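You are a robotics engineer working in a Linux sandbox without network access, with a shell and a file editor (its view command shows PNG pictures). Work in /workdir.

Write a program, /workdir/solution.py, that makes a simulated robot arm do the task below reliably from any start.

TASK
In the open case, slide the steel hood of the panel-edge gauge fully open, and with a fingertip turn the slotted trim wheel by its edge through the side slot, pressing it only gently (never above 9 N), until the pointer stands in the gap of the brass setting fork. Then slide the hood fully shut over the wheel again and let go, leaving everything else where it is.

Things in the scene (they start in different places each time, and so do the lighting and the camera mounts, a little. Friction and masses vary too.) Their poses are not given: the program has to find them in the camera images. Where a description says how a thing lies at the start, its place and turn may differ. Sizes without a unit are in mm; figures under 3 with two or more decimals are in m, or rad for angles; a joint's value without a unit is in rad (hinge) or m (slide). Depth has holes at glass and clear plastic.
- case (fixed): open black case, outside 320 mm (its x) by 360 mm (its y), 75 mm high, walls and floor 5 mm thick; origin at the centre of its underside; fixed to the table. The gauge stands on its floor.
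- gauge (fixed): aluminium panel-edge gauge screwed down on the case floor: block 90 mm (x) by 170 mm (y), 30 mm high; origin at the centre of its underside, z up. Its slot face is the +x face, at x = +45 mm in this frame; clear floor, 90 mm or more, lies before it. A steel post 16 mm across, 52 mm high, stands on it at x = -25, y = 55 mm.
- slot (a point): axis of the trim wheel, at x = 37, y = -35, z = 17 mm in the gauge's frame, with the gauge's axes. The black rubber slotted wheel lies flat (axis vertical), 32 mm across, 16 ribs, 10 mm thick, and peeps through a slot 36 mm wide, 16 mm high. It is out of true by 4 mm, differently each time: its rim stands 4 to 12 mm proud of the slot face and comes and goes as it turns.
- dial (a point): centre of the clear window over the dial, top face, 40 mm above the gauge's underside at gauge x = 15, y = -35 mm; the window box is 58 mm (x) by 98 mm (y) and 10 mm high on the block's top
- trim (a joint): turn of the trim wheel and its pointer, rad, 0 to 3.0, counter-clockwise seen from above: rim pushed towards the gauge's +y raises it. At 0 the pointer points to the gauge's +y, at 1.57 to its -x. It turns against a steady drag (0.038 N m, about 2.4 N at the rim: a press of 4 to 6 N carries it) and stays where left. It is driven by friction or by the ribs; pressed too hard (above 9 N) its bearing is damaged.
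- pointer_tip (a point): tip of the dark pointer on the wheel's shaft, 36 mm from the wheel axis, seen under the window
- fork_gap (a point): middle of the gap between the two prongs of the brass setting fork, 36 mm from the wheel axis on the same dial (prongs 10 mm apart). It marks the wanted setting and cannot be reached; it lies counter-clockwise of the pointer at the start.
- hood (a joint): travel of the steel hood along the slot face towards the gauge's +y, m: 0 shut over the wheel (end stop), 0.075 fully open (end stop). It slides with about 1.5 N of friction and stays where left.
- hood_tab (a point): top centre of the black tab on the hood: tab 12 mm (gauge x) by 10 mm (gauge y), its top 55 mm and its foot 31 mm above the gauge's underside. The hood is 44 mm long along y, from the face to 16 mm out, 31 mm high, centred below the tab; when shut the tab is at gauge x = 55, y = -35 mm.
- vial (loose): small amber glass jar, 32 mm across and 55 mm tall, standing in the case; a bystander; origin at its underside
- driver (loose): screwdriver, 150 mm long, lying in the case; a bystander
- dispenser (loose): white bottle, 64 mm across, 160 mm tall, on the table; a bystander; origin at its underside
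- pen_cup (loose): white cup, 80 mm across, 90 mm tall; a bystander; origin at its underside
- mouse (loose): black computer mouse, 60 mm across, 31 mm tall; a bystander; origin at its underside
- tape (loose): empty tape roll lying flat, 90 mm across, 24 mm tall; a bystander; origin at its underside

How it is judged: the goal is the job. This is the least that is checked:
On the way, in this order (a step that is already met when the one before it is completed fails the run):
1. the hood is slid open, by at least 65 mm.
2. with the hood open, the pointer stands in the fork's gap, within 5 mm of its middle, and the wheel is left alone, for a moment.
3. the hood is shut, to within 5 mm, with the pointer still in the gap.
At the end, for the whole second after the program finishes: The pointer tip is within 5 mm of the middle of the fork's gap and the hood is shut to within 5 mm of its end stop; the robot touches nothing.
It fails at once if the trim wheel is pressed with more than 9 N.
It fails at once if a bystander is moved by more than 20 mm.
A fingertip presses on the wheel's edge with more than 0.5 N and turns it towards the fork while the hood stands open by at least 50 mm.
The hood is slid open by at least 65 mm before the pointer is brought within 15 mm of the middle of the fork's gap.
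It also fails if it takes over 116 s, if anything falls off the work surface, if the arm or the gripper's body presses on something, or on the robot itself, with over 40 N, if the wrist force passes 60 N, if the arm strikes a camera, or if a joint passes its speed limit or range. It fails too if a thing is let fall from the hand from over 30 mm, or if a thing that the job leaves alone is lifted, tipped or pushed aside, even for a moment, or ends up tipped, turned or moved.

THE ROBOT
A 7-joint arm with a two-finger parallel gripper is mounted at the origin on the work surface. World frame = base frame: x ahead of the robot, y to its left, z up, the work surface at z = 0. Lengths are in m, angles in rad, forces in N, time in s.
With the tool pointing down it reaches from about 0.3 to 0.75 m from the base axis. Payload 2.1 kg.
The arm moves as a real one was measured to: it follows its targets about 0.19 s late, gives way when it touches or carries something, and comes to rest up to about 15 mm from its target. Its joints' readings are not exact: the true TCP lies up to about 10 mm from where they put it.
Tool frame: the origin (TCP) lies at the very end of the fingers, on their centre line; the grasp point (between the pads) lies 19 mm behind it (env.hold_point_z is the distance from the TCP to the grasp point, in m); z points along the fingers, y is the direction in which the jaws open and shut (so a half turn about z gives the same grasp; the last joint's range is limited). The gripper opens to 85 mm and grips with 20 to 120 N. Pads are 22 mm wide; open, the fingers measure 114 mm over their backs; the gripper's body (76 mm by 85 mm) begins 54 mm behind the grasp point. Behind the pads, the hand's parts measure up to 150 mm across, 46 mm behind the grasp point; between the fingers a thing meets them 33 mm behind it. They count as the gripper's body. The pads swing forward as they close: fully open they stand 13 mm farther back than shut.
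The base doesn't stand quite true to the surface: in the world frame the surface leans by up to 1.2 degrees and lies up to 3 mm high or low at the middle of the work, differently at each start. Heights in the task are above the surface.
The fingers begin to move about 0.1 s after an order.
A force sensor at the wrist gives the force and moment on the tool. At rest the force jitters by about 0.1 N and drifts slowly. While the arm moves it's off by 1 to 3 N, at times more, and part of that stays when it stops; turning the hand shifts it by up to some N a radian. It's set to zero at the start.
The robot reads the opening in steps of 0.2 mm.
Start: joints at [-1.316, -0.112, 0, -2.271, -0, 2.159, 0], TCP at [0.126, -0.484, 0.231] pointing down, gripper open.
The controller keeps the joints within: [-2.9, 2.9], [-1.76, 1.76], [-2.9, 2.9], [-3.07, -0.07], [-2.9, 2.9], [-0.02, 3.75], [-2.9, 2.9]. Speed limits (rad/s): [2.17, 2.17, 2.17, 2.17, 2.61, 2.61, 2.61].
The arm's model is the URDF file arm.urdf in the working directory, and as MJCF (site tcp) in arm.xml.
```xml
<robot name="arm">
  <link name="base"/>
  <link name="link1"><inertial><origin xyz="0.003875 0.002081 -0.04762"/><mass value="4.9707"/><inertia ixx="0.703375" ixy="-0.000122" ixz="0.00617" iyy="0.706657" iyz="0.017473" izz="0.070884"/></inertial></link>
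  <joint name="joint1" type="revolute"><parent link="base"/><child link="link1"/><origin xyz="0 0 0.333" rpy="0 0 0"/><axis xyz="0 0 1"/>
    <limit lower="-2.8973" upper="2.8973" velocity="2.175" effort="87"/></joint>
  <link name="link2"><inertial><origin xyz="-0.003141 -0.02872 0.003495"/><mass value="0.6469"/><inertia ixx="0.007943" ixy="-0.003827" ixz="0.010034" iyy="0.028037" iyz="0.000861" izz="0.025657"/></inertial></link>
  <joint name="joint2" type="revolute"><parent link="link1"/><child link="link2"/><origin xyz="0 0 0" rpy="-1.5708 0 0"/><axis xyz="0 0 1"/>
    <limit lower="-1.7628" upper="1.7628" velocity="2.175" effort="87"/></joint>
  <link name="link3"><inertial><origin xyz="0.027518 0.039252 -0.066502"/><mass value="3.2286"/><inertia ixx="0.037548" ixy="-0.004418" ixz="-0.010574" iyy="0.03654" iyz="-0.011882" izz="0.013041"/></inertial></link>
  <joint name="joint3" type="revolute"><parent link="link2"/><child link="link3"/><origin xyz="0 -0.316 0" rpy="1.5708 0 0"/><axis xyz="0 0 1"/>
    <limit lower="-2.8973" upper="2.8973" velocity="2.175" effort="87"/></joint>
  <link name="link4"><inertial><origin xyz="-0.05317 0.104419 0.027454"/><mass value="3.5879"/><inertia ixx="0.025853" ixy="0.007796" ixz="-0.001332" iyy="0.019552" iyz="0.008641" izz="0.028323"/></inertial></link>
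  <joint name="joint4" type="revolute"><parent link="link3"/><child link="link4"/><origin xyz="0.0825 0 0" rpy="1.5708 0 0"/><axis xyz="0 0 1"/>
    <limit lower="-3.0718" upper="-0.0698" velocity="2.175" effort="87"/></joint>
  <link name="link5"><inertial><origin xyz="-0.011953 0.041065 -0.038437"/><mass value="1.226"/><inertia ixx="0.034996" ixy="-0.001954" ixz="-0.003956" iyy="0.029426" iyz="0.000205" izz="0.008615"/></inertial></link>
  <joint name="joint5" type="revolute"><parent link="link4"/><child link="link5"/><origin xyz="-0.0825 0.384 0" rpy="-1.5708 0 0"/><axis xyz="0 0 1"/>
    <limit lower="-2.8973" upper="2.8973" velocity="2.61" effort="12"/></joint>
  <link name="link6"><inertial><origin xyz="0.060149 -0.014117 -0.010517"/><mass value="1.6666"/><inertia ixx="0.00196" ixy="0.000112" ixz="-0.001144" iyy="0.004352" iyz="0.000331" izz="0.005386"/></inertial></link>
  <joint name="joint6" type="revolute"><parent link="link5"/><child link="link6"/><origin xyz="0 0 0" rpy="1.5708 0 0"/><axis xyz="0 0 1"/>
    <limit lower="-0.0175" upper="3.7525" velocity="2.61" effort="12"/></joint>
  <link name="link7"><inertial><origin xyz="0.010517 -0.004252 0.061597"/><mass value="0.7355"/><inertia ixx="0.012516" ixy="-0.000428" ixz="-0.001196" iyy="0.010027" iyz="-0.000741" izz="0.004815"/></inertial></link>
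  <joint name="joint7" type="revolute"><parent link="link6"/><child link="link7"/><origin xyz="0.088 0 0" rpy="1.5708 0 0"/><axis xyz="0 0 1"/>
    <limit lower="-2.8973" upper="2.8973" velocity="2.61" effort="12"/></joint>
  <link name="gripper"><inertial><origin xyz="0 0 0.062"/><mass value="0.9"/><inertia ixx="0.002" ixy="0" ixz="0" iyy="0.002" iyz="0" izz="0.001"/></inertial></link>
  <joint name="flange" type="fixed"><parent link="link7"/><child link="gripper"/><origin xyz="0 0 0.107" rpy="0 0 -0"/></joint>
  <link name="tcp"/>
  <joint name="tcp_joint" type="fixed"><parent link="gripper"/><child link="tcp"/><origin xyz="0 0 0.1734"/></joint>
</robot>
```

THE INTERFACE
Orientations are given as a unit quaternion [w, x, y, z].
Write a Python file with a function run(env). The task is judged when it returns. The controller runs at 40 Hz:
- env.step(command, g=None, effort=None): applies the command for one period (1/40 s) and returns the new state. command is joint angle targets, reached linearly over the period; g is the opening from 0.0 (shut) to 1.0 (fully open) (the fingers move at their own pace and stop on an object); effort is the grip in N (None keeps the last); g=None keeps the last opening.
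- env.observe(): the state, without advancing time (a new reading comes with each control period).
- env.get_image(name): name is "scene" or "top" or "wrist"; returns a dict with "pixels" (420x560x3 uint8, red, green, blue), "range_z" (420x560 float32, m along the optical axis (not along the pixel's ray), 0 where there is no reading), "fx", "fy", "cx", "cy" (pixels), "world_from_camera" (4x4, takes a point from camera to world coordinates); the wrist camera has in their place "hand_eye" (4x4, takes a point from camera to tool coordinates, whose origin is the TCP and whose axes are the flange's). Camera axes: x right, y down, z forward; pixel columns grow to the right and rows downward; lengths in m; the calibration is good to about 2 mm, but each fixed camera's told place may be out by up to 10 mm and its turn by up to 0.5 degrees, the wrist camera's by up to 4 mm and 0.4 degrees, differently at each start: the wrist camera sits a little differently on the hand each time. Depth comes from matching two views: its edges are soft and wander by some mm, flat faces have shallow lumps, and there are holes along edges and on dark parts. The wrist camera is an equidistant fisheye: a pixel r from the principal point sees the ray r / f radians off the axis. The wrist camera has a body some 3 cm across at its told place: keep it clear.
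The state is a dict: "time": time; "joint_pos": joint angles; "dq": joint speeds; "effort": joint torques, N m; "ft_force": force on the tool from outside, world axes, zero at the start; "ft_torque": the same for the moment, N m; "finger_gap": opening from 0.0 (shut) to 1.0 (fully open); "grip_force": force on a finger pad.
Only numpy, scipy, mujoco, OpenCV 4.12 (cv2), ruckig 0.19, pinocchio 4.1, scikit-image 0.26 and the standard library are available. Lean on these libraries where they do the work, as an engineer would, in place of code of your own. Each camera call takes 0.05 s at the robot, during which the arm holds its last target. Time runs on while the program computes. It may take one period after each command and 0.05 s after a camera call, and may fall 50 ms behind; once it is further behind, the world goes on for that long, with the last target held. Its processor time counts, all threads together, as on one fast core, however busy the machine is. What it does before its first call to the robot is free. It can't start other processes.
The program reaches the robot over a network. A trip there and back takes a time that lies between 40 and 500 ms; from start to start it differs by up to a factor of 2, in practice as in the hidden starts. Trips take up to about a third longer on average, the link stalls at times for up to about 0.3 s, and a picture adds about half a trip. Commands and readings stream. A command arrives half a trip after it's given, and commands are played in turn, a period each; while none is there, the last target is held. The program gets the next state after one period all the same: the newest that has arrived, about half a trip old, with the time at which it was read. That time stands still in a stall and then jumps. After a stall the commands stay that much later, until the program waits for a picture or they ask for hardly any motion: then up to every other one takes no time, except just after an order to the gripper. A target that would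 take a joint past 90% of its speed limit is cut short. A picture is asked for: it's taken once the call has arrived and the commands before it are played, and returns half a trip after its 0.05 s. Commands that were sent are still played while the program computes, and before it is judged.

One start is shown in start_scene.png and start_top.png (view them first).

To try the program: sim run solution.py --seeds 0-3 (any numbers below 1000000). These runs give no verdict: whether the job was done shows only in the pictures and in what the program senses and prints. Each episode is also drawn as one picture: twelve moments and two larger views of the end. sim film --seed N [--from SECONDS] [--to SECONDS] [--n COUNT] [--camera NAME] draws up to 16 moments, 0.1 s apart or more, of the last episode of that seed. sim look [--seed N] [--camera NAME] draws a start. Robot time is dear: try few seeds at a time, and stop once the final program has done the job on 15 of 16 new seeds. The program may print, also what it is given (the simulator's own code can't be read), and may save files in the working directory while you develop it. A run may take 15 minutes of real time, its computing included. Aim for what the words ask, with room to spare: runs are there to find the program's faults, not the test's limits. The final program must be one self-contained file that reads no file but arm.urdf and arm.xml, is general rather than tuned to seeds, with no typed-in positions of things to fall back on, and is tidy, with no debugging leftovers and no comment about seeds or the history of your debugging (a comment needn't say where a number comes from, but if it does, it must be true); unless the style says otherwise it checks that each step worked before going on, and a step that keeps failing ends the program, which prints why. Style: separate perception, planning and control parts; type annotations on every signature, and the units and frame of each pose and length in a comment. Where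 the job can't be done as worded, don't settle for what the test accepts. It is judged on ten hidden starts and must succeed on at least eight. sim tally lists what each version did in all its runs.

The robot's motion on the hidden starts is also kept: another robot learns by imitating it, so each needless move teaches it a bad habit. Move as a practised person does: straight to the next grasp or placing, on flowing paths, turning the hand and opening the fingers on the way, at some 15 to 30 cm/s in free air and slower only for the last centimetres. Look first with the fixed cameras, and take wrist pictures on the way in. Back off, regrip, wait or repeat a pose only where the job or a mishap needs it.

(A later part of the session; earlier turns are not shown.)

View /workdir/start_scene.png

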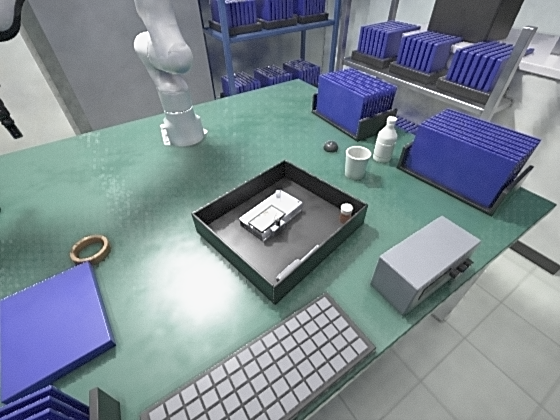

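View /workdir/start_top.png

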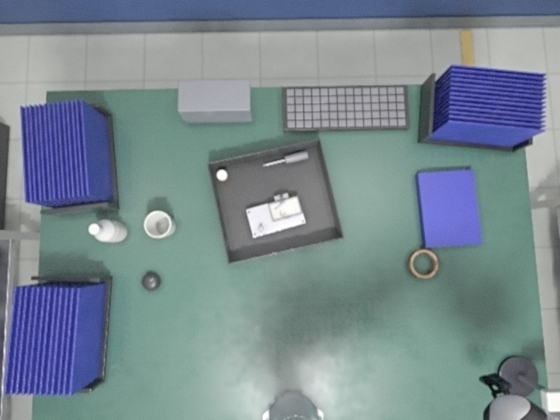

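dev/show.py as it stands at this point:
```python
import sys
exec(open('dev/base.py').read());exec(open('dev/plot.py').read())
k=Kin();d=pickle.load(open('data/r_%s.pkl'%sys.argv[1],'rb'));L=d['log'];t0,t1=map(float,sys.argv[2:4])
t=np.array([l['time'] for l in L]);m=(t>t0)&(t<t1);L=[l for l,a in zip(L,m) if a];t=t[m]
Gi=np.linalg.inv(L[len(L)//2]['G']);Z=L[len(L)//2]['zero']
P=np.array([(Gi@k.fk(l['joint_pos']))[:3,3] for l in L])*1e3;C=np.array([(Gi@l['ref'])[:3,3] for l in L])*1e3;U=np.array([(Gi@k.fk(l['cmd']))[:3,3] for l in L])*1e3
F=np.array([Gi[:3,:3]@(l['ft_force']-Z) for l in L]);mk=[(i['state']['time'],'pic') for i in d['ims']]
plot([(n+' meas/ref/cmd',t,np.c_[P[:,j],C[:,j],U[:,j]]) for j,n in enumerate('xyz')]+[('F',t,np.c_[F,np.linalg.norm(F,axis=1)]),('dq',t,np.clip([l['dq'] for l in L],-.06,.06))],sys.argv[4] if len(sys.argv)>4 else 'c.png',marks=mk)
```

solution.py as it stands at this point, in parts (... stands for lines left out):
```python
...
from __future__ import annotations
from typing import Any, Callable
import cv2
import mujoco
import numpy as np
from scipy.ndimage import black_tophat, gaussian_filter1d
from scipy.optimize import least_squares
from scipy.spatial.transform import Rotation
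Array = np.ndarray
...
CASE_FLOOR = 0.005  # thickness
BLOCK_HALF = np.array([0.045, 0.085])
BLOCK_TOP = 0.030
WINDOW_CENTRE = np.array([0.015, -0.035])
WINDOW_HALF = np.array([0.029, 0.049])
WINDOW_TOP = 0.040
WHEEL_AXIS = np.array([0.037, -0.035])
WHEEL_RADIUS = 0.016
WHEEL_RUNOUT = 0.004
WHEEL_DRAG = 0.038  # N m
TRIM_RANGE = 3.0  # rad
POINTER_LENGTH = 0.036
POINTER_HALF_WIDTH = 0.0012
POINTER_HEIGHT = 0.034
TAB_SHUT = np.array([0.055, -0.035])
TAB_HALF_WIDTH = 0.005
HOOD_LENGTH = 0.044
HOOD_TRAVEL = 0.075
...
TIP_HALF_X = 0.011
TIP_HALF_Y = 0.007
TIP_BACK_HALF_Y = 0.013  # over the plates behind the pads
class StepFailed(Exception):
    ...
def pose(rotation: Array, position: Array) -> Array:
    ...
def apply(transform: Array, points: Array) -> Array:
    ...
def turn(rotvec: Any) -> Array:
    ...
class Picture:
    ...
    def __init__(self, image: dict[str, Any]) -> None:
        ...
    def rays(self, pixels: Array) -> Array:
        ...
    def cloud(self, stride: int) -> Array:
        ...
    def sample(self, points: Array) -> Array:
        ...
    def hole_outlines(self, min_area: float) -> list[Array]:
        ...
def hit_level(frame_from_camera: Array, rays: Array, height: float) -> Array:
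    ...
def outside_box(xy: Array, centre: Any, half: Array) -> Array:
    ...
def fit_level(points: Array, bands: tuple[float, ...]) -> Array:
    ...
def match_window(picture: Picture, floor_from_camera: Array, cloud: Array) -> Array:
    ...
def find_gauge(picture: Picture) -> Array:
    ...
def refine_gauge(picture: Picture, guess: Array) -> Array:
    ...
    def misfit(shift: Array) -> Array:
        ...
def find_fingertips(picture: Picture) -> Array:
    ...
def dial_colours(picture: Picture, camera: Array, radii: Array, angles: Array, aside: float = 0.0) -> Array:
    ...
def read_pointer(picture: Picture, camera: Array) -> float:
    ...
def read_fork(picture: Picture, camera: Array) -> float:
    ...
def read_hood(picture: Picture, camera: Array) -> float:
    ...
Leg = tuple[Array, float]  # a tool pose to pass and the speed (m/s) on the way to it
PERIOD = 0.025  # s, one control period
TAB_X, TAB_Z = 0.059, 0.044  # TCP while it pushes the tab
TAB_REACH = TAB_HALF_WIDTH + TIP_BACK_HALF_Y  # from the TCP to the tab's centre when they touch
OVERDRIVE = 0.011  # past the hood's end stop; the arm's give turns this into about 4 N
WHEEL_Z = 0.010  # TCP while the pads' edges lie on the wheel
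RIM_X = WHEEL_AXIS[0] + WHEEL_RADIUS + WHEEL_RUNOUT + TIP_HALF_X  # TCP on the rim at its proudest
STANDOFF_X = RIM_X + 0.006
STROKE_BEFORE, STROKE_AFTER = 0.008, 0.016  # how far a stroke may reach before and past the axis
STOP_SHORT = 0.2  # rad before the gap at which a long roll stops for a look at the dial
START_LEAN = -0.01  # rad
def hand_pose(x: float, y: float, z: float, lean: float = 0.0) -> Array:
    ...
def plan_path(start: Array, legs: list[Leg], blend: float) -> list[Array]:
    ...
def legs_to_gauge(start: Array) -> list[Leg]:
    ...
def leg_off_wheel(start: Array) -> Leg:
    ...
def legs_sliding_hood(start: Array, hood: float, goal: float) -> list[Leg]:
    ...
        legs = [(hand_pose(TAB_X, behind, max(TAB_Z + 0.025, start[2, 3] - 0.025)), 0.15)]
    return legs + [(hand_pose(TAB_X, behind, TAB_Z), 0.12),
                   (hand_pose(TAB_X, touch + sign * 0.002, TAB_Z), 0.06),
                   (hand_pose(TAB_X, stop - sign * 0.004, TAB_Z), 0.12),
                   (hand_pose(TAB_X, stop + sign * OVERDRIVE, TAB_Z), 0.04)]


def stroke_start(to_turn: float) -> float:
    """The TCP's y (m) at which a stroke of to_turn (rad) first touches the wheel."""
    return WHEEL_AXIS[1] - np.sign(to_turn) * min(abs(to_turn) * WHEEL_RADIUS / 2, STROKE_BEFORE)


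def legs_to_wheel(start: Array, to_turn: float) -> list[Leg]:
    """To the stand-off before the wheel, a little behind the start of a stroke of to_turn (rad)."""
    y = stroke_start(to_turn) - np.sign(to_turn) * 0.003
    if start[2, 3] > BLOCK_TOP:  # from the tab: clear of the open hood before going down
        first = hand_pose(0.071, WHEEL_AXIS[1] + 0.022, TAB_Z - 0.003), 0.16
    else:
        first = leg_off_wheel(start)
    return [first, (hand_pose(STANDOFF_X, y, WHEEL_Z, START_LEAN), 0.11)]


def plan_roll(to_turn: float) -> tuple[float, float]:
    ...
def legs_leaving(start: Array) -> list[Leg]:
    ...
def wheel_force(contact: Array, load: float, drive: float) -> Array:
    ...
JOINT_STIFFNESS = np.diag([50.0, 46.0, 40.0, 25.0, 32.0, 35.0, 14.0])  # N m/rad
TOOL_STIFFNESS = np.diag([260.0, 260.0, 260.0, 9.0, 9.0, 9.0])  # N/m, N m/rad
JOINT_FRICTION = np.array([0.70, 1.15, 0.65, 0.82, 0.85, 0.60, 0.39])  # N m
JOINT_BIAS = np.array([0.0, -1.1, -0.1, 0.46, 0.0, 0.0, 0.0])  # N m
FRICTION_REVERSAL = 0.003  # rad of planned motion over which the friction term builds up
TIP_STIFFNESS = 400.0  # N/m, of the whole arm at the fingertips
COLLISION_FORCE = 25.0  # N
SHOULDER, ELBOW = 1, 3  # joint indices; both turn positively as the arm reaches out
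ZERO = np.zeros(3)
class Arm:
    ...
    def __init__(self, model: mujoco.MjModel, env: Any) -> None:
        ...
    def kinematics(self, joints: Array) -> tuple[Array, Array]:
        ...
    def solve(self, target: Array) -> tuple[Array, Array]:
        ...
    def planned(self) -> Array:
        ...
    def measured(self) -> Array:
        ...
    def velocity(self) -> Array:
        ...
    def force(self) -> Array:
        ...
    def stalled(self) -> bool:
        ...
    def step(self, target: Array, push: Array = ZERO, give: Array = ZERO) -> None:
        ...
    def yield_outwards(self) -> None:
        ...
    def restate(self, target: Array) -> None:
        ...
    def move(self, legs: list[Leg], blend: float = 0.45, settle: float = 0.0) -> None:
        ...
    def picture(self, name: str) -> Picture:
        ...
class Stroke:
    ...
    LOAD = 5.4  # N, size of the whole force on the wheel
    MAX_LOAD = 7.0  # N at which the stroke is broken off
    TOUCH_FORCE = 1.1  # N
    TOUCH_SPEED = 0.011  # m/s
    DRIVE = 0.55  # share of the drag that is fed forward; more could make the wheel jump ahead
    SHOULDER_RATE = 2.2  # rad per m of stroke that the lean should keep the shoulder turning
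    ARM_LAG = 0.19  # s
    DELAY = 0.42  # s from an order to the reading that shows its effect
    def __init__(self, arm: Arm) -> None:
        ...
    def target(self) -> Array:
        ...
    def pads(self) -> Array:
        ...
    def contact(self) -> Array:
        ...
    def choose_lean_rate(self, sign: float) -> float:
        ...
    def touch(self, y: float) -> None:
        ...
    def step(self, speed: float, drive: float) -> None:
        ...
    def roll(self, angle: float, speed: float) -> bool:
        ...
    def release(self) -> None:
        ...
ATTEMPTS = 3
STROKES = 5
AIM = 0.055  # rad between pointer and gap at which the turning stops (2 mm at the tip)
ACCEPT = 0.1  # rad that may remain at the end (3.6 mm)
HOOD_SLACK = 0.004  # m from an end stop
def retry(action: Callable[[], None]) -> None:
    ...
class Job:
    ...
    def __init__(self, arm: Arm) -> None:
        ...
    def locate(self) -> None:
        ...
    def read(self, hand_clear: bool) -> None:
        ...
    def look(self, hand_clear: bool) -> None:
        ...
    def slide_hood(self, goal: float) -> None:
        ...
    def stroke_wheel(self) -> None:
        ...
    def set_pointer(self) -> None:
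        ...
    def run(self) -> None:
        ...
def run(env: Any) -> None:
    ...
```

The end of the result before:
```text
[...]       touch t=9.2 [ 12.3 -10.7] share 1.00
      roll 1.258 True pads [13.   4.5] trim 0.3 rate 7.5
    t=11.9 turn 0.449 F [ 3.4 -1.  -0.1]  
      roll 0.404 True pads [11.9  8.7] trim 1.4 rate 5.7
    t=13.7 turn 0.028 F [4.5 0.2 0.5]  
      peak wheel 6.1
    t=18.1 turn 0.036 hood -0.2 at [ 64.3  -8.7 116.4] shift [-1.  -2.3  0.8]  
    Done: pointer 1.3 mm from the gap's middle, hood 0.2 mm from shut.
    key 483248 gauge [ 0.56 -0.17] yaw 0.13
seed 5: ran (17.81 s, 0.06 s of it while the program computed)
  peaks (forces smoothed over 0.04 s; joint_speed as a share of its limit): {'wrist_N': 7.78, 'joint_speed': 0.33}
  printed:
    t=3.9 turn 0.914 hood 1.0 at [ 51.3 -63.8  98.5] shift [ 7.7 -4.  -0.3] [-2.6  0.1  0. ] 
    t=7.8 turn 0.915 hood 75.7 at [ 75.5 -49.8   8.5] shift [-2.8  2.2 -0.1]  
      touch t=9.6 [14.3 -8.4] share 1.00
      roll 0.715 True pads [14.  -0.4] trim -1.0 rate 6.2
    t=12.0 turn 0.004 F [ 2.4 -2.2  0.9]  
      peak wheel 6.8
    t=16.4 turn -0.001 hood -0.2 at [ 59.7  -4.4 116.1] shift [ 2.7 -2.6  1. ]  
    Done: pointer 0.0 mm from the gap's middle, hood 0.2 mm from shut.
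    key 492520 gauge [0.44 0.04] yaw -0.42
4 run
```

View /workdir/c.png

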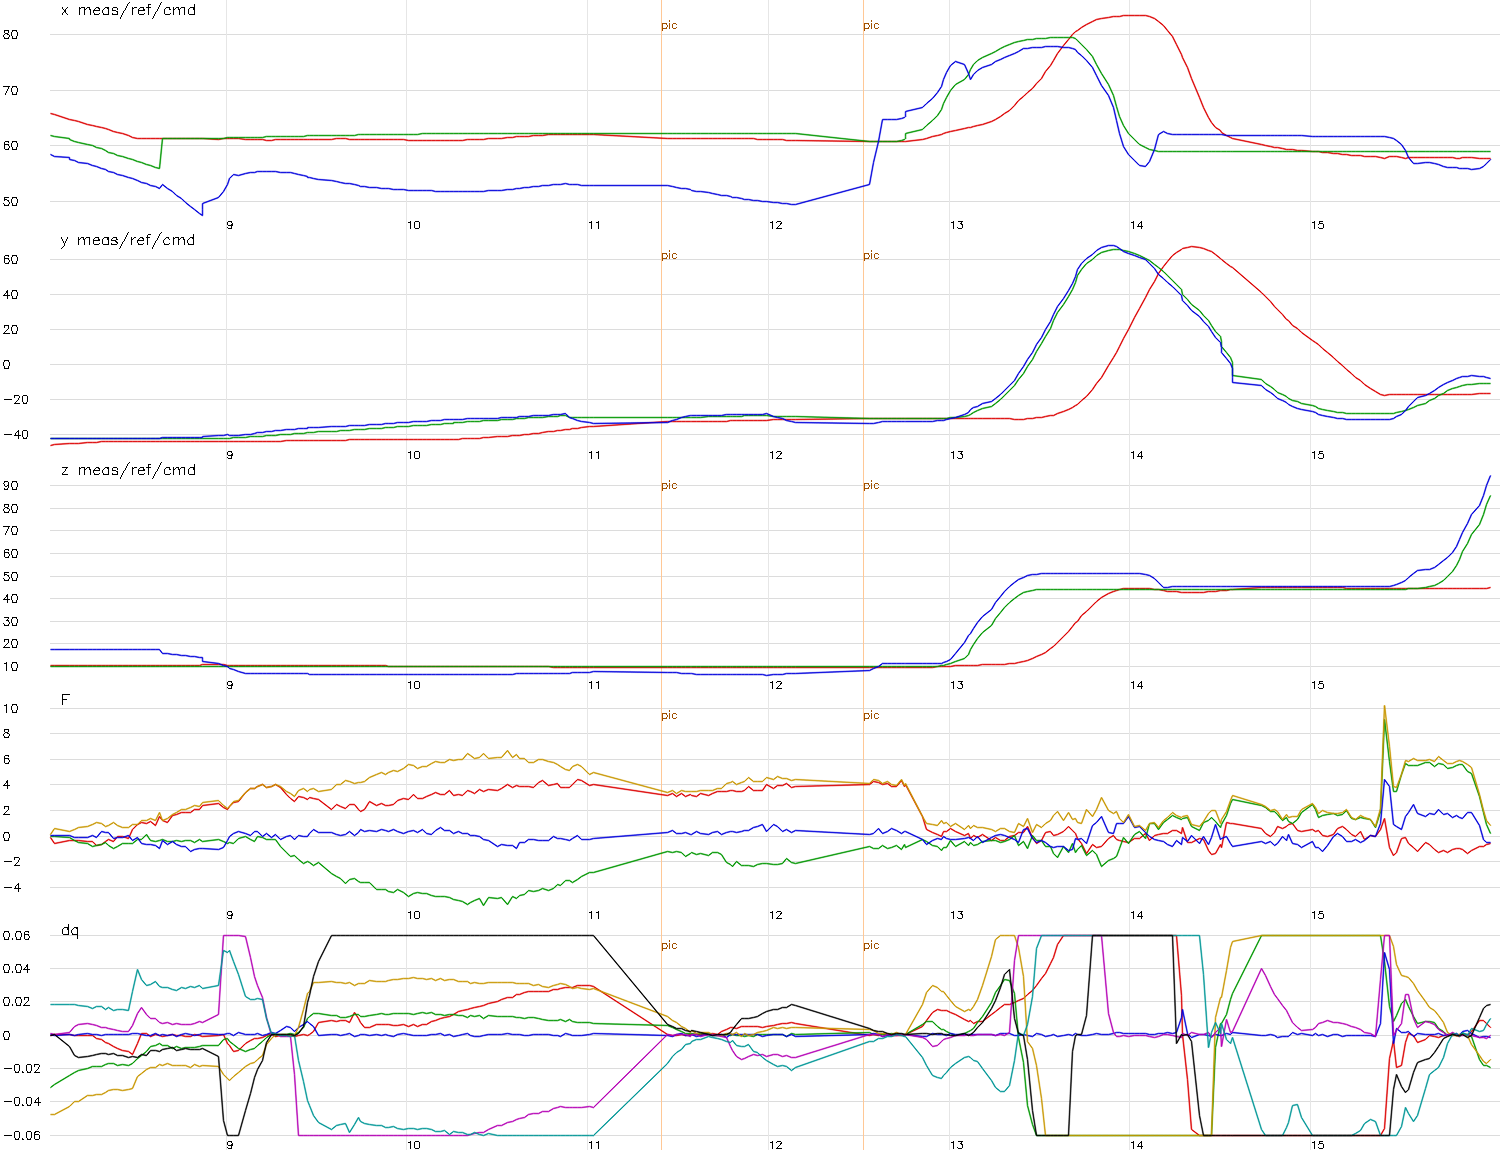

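```bash
cd /workdir; python dev/show.py 492520 4 13
```

View /workdir/c.png

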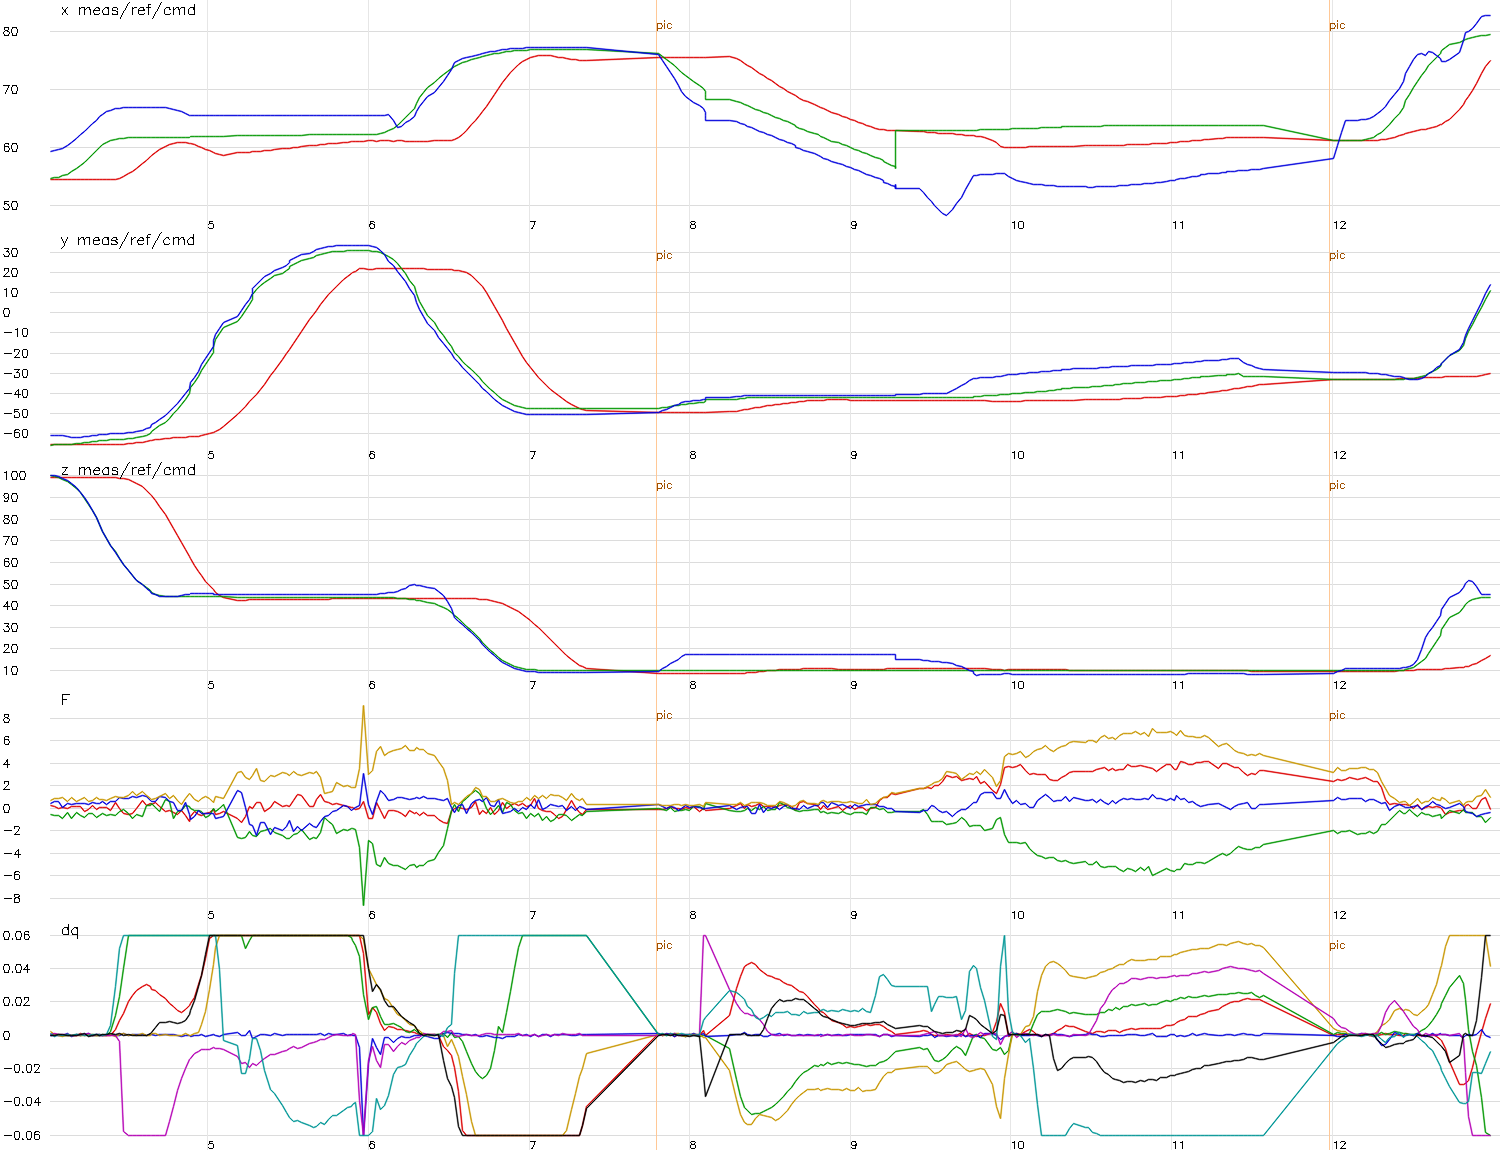

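```bash
cd /workdir; python - <<'E'
exec(open('dev/ed.py').read())
between("def stroke_start(","def legs_to_wheel(",'''def stroke_start(to_turn: float) -> float:
    """The TCP's y (m) at which a stroke of to_turn (rad) first touches the wheel.

    Climbing the rim before the axis takes the most force, so the room past the axis is used first.
    """
    span = abs(to_turn) * WHEEL_RADIUS
    before = min(span / 2, np.clip(span - 0.8 * STROKE_AFTER, STROKE_BEFORE / 2, STROKE_BEFORE))
    return WHEEL_AXIS[1] - np.sign(to_turn) * before


''')
rep("y = stroke_start(to_turn) - np.sign(to_turn) * 0.003","y = stroke_start(to_turn) - np.sign(to_turn) * 0.002")
save()
E
sim run dev/logged.py --seeds 5,214 | grep -E "seed|roll|peak|touch|Done"; sim run solution.py --seeds 300-307 | grep -vE "drawn|printed"
```

```text
seed 5: ran (18.85 s, 0.11 s of it while the program computed)
  peaks (forces smoothed over 0.04 s; joint_speed as a share of its limit): {'wrist_N': 7.49, 'joint_speed': 0.33}
      touch t=9.5 [15.1 -5.1] share 1.00
      roll 0.717 True pads [14.2  3.2] trim 0.4 rate 6.2
      roll 0.238 True pads [13.6  6.1] trim 0.8 rate 4.5
      peak wheel 5.6
    Done: pointer 0.9 mm from the gap's middle, hood 0.5 mm from shut.
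seed 214: ran (18.17 s, 0.12 s of it while the program computed)
  peaks (forces smoothed over 0.04 s; joint_speed as a share of its limit): {'wrist_N': 6.37, 'joint_speed': 0.29}
      touch t=8.7 [15.9 -5.6] share 1.00
      roll 0.723 True pads [14.6  3.3] trim 1.2 rate 7.5
      roll 0.271 True pads [13.7  6.7] trim 1.4 rate 7.5
      peak wheel 5.5
    Done: pointer 0.3 mm from the gap's middle, hood 0.2 mm from shut.
seed 5 drawn, picture: /workdir/pics/film_64_5.png
seed 214 drawn, picture: /workdir/pics/film_64_214.png
seed 300: ran (20.88 s, 0.07 s of it while the program computed)
  peaks (forces smoothed over 0.04 s; joint_speed as a share of its limit): {'wrist_N': 6.19, 'joint_speed': 0.31}
    Done: pointer 0.9 mm from the gap's middle, hood 0.1 mm from shut.
seed 301: ran (19.69 s, 0.07 s of it while the program computed)
  peaks (forces smoothed over 0.04 s; joint_speed as a share of its limit): {'wrist_N': 5.39, 'joint_speed': 0.28}
    Done: pointer 1.6 mm from the gap's middle, hood 0.0 mm from shut.
seed 302: ran (18.19 s, 0.07 s of it while the program computed)
  peaks (forces smoothed over 0.04 s; joint_speed as a share of its limit): {'wrist_N': 6.57, 'joint_speed': 0.32}
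    Done: pointer 0.2 mm from the gap's middle, hood 0.2 mm from shut.
seed 303: ran (19.5 s, 0.05 s of it while the program computed)
  peaks (forces smoothed over 0.04 s; joint_speed as a share of its limit): {'wrist_N': 6.35, 'joint_speed': 0.29}
    Done: pointer 0.5 mm from the gap's middle, hood 1.0 mm from shut.
seed 304: ran (22.69 s, 0.05 s of it while the program computed)
  peaks (forces smoothed over 0.04 s; joint_speed as a share of its limit): {'wrist_N': 6.71, 'joint_speed': 0.35}
    Done: pointer 0.8 mm from the gap's middle, hood 0.6 mm from shut.
seed 305: ran (26.23 s, 0.07 s of it while the program computed)
  peaks (forces smoothed over 0.04 s; joint_speed as a share of its limit): {'wrist_N': 6.99, 'joint_speed': 0.31}
    Done: pointer 2.3 mm from the gap's middle, hood 0.5 mm from shut.
seed 306: ran (22.5 s, 0.07 s of it while the program computed)
  peaks (forces smoothed over 0.04 s; joint_speed as a share of its limit): {'wrist_N': 5.53, 'joint_speed': 0.32}
    Done: pointer 1.0 mm from the gap's middle, hood 0.0 mm from shut.
seed 307: ran (18.43 s, 0.07 s of it while the program computed)
  peaks (forces smoothed over 0.04 s; joint_speed as a share of its limit): {'wrist_N': 5.59, 'joint_speed': 0.32}
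    Done: pointer 0.5 mm from the gap's middle, hood 0.1 mm from shut.
8 run
```

```bash
cd /workdir; sim run solution.py --seeds 308-315 | grep -vE "drawn|printed"; sim tally solution.py | tail -2; python - <<'E'
import cv2,glob,numpy as np,ast
T=[]
for s in range(300,316):
    im=cv2.imread(sorted(glob.glob('pics/film_*_%d.png'%s))[-1]);T.append(cv2.resize(im[800:930,215:375],None,fx=2.5,fy=2.5,interpolation=cv2.INTER_CUBIC))
cv2.imwrite('a.png',np.vstack([np.hstack(T[i:i+4]) for i in range(0,16,4)]))
src=open('solution.py').read()
for n in ast.walk(ast.parse(src)):
    if isinstance(n,ast.FunctionDef) and (n.returns is None or any(a.annotation is None and a.arg!='self' for a in n.args.args)):print('unannotated',n.name)
import re
print([c for c in set(re.findall(r'\b[A-Z][A-Z_]{2,}\b',src)) if len(re.findall(r'\b'+c+r'\b',src))<2], max(map(len,src.splitlines())), 'seed' in src)
E
```

View /workdir/a.png

```text
seed 308: ran (21.82 s, 0.07 s of it while the program computed)
  peaks (forces smoothed over 0.04 s; joint_speed as a share of its limit): {'wrist_N': 5.97, 'joint_speed': 0.28}
    Done: pointer 0.4 mm from the gap's middle, hood 0.5 mm from shut.
seed 309: ran (24.13 s, 0.05 s of it while the program computed)
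  peaks (forces smoothed over 0.04 s; joint_speed as a share of its limit): {'wrist_N': 6.75, 'joint_speed': 0.32}
    Done: pointer 1.2 mm from the gap's middle, hood 0.0 mm from shut.
seed 310: ran (19.64 s, 0.05 s of it while the program computed)
  peaks (forces smoothed over 0.04 s; joint_speed as a share of its limit): {'wrist_N': 5.76, 'joint_speed': 0.34}
    Done: pointer 1.6 mm from the gap's middle, hood 0.8 mm from shut.
seed 311: ran (19.72 s, 0.06 s of it while the program computed)
  peaks (forces smoothed over 0.04 s; joint_speed as a share of its limit): {'wrist_N': 7.34, 'joint_speed': 0.29}
    Done: pointer 0.2 mm from the gap's middle, hood 0.5 mm from shut.
seed 312: ran (18.13 s, 0.07 s of it while the program computed)
  peaks (forces smoothed over 0.04 s; joint_speed as a share of its limit): {'wrist_N': 7.02, 'joint_speed': 0.34}
    Done: pointer 0.2 mm from the gap's middle, hood 0.1 mm from shut.
seed 313: ran (19.97 s, 0.07 s of it while the program computed)
  peaks (forces smoothed over 0.04 s; joint_speed as a share of its limit): {'wrist_N': 6.02, 'joint_speed': 0.29}
    Done: pointer 0.8 mm from the gap's middle, hood 0.4 mm from shut.
seed 314: ran (19.78 s, 0.07 s of it while the program computed)
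  peaks (forces smoothed over 0.04 s; joint_speed as a share of its limit): {'wrist_N': 6.17, 'joint_speed': 0.29}
    Done: pointer 0.4 mm from the gap's middle, hood 0.4 mm from shut.
seed 315: ran (18.26 s, 0.06 s of it while the program computed)
  peaks (forces smoothed over 0.04 s; joint_speed as a share of its limit): {'wrist_N': 6.89, 'joint_speed': 0.32}
    Done: pointer 0.2 mm from the gap's middle, hood 0.5 mm from shut.
8 run
version 11, dev/logged.py: 6 runs, on seeds 3,5,213-214; peak wrist force 8 N, highest fall 0 mm, largest shift of a thing to be left alone 0 mm
version 12, solution.py as it stands: 16 runs, on seeds 300-315; peak wrist force 7 N, highest fall 0 mm, largest shift of a thing to be left alone 0 mm
['MORPH_OPEN', 'CHAIN_APPROX_NONE', 'INTER_LINEAR', 'RETR_EXTERNAL', 'RGB'] 113 False
```

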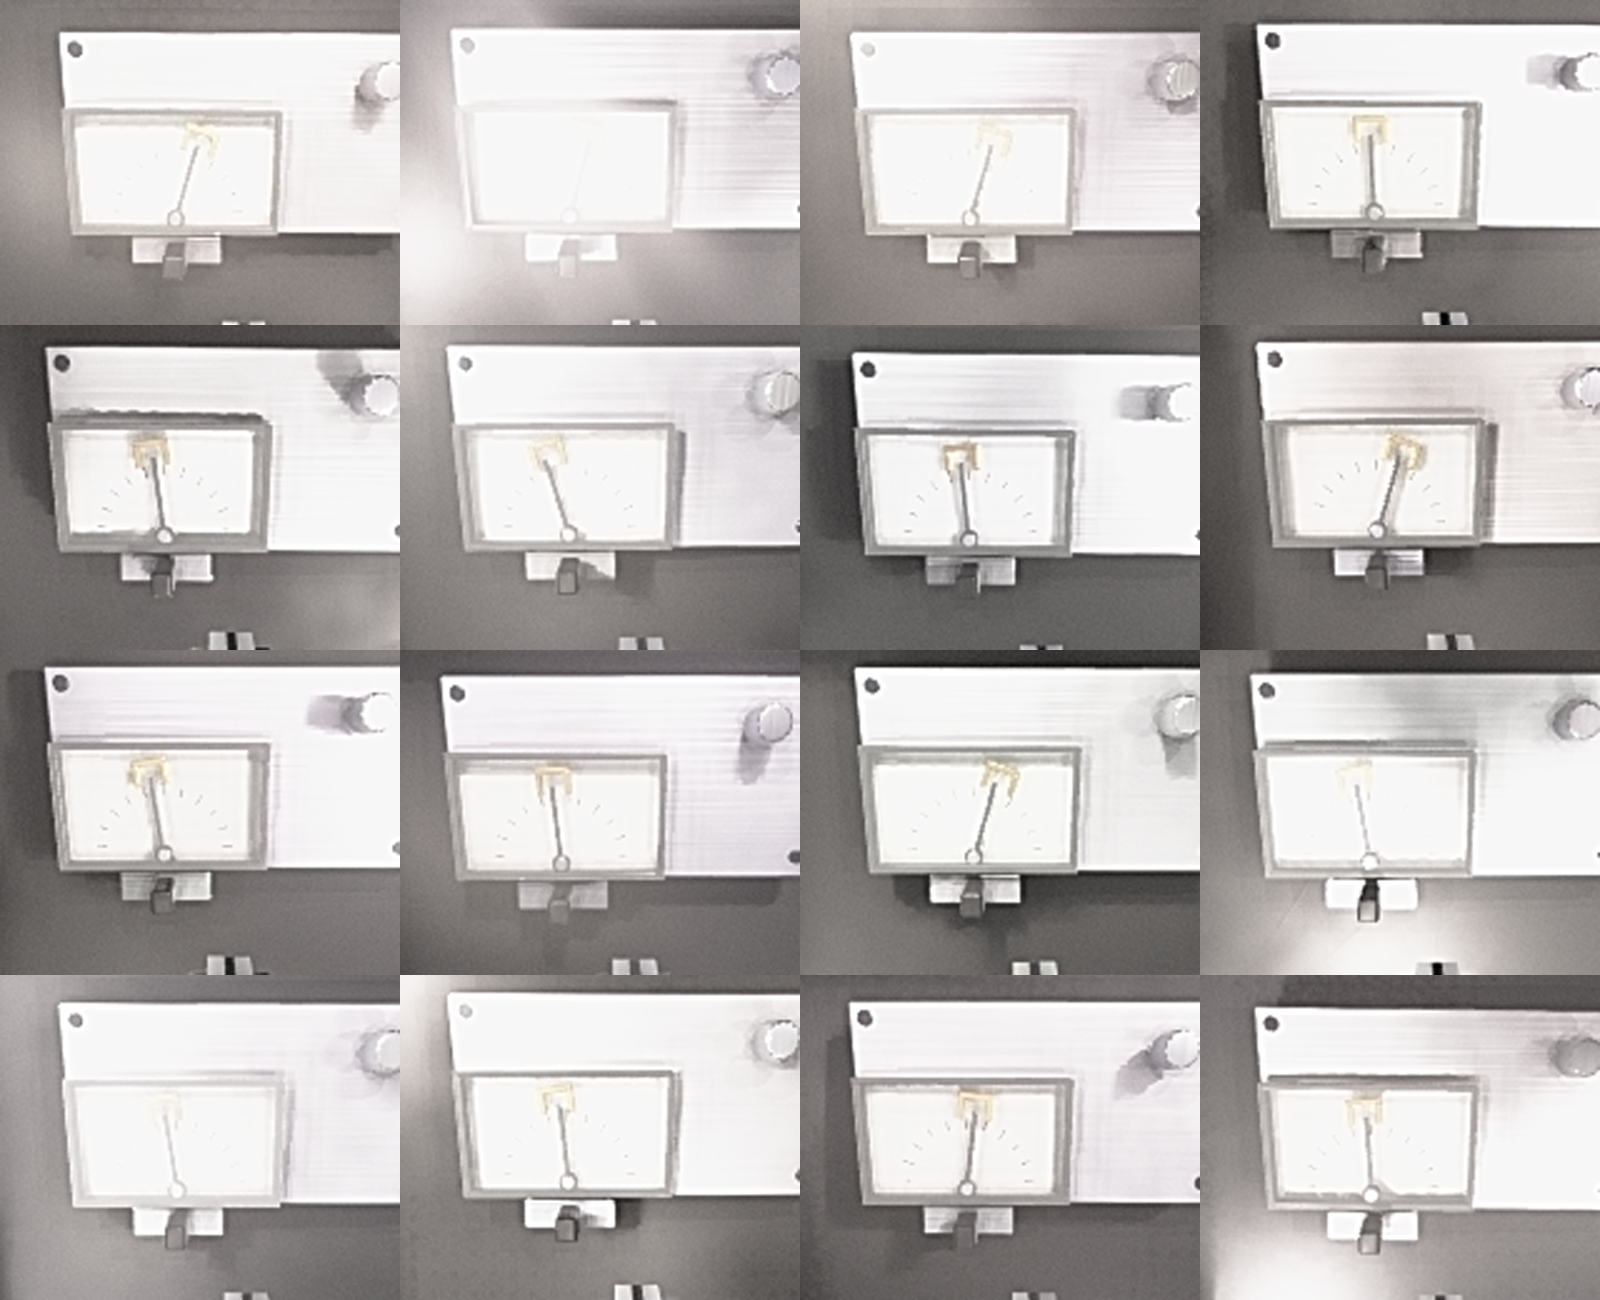

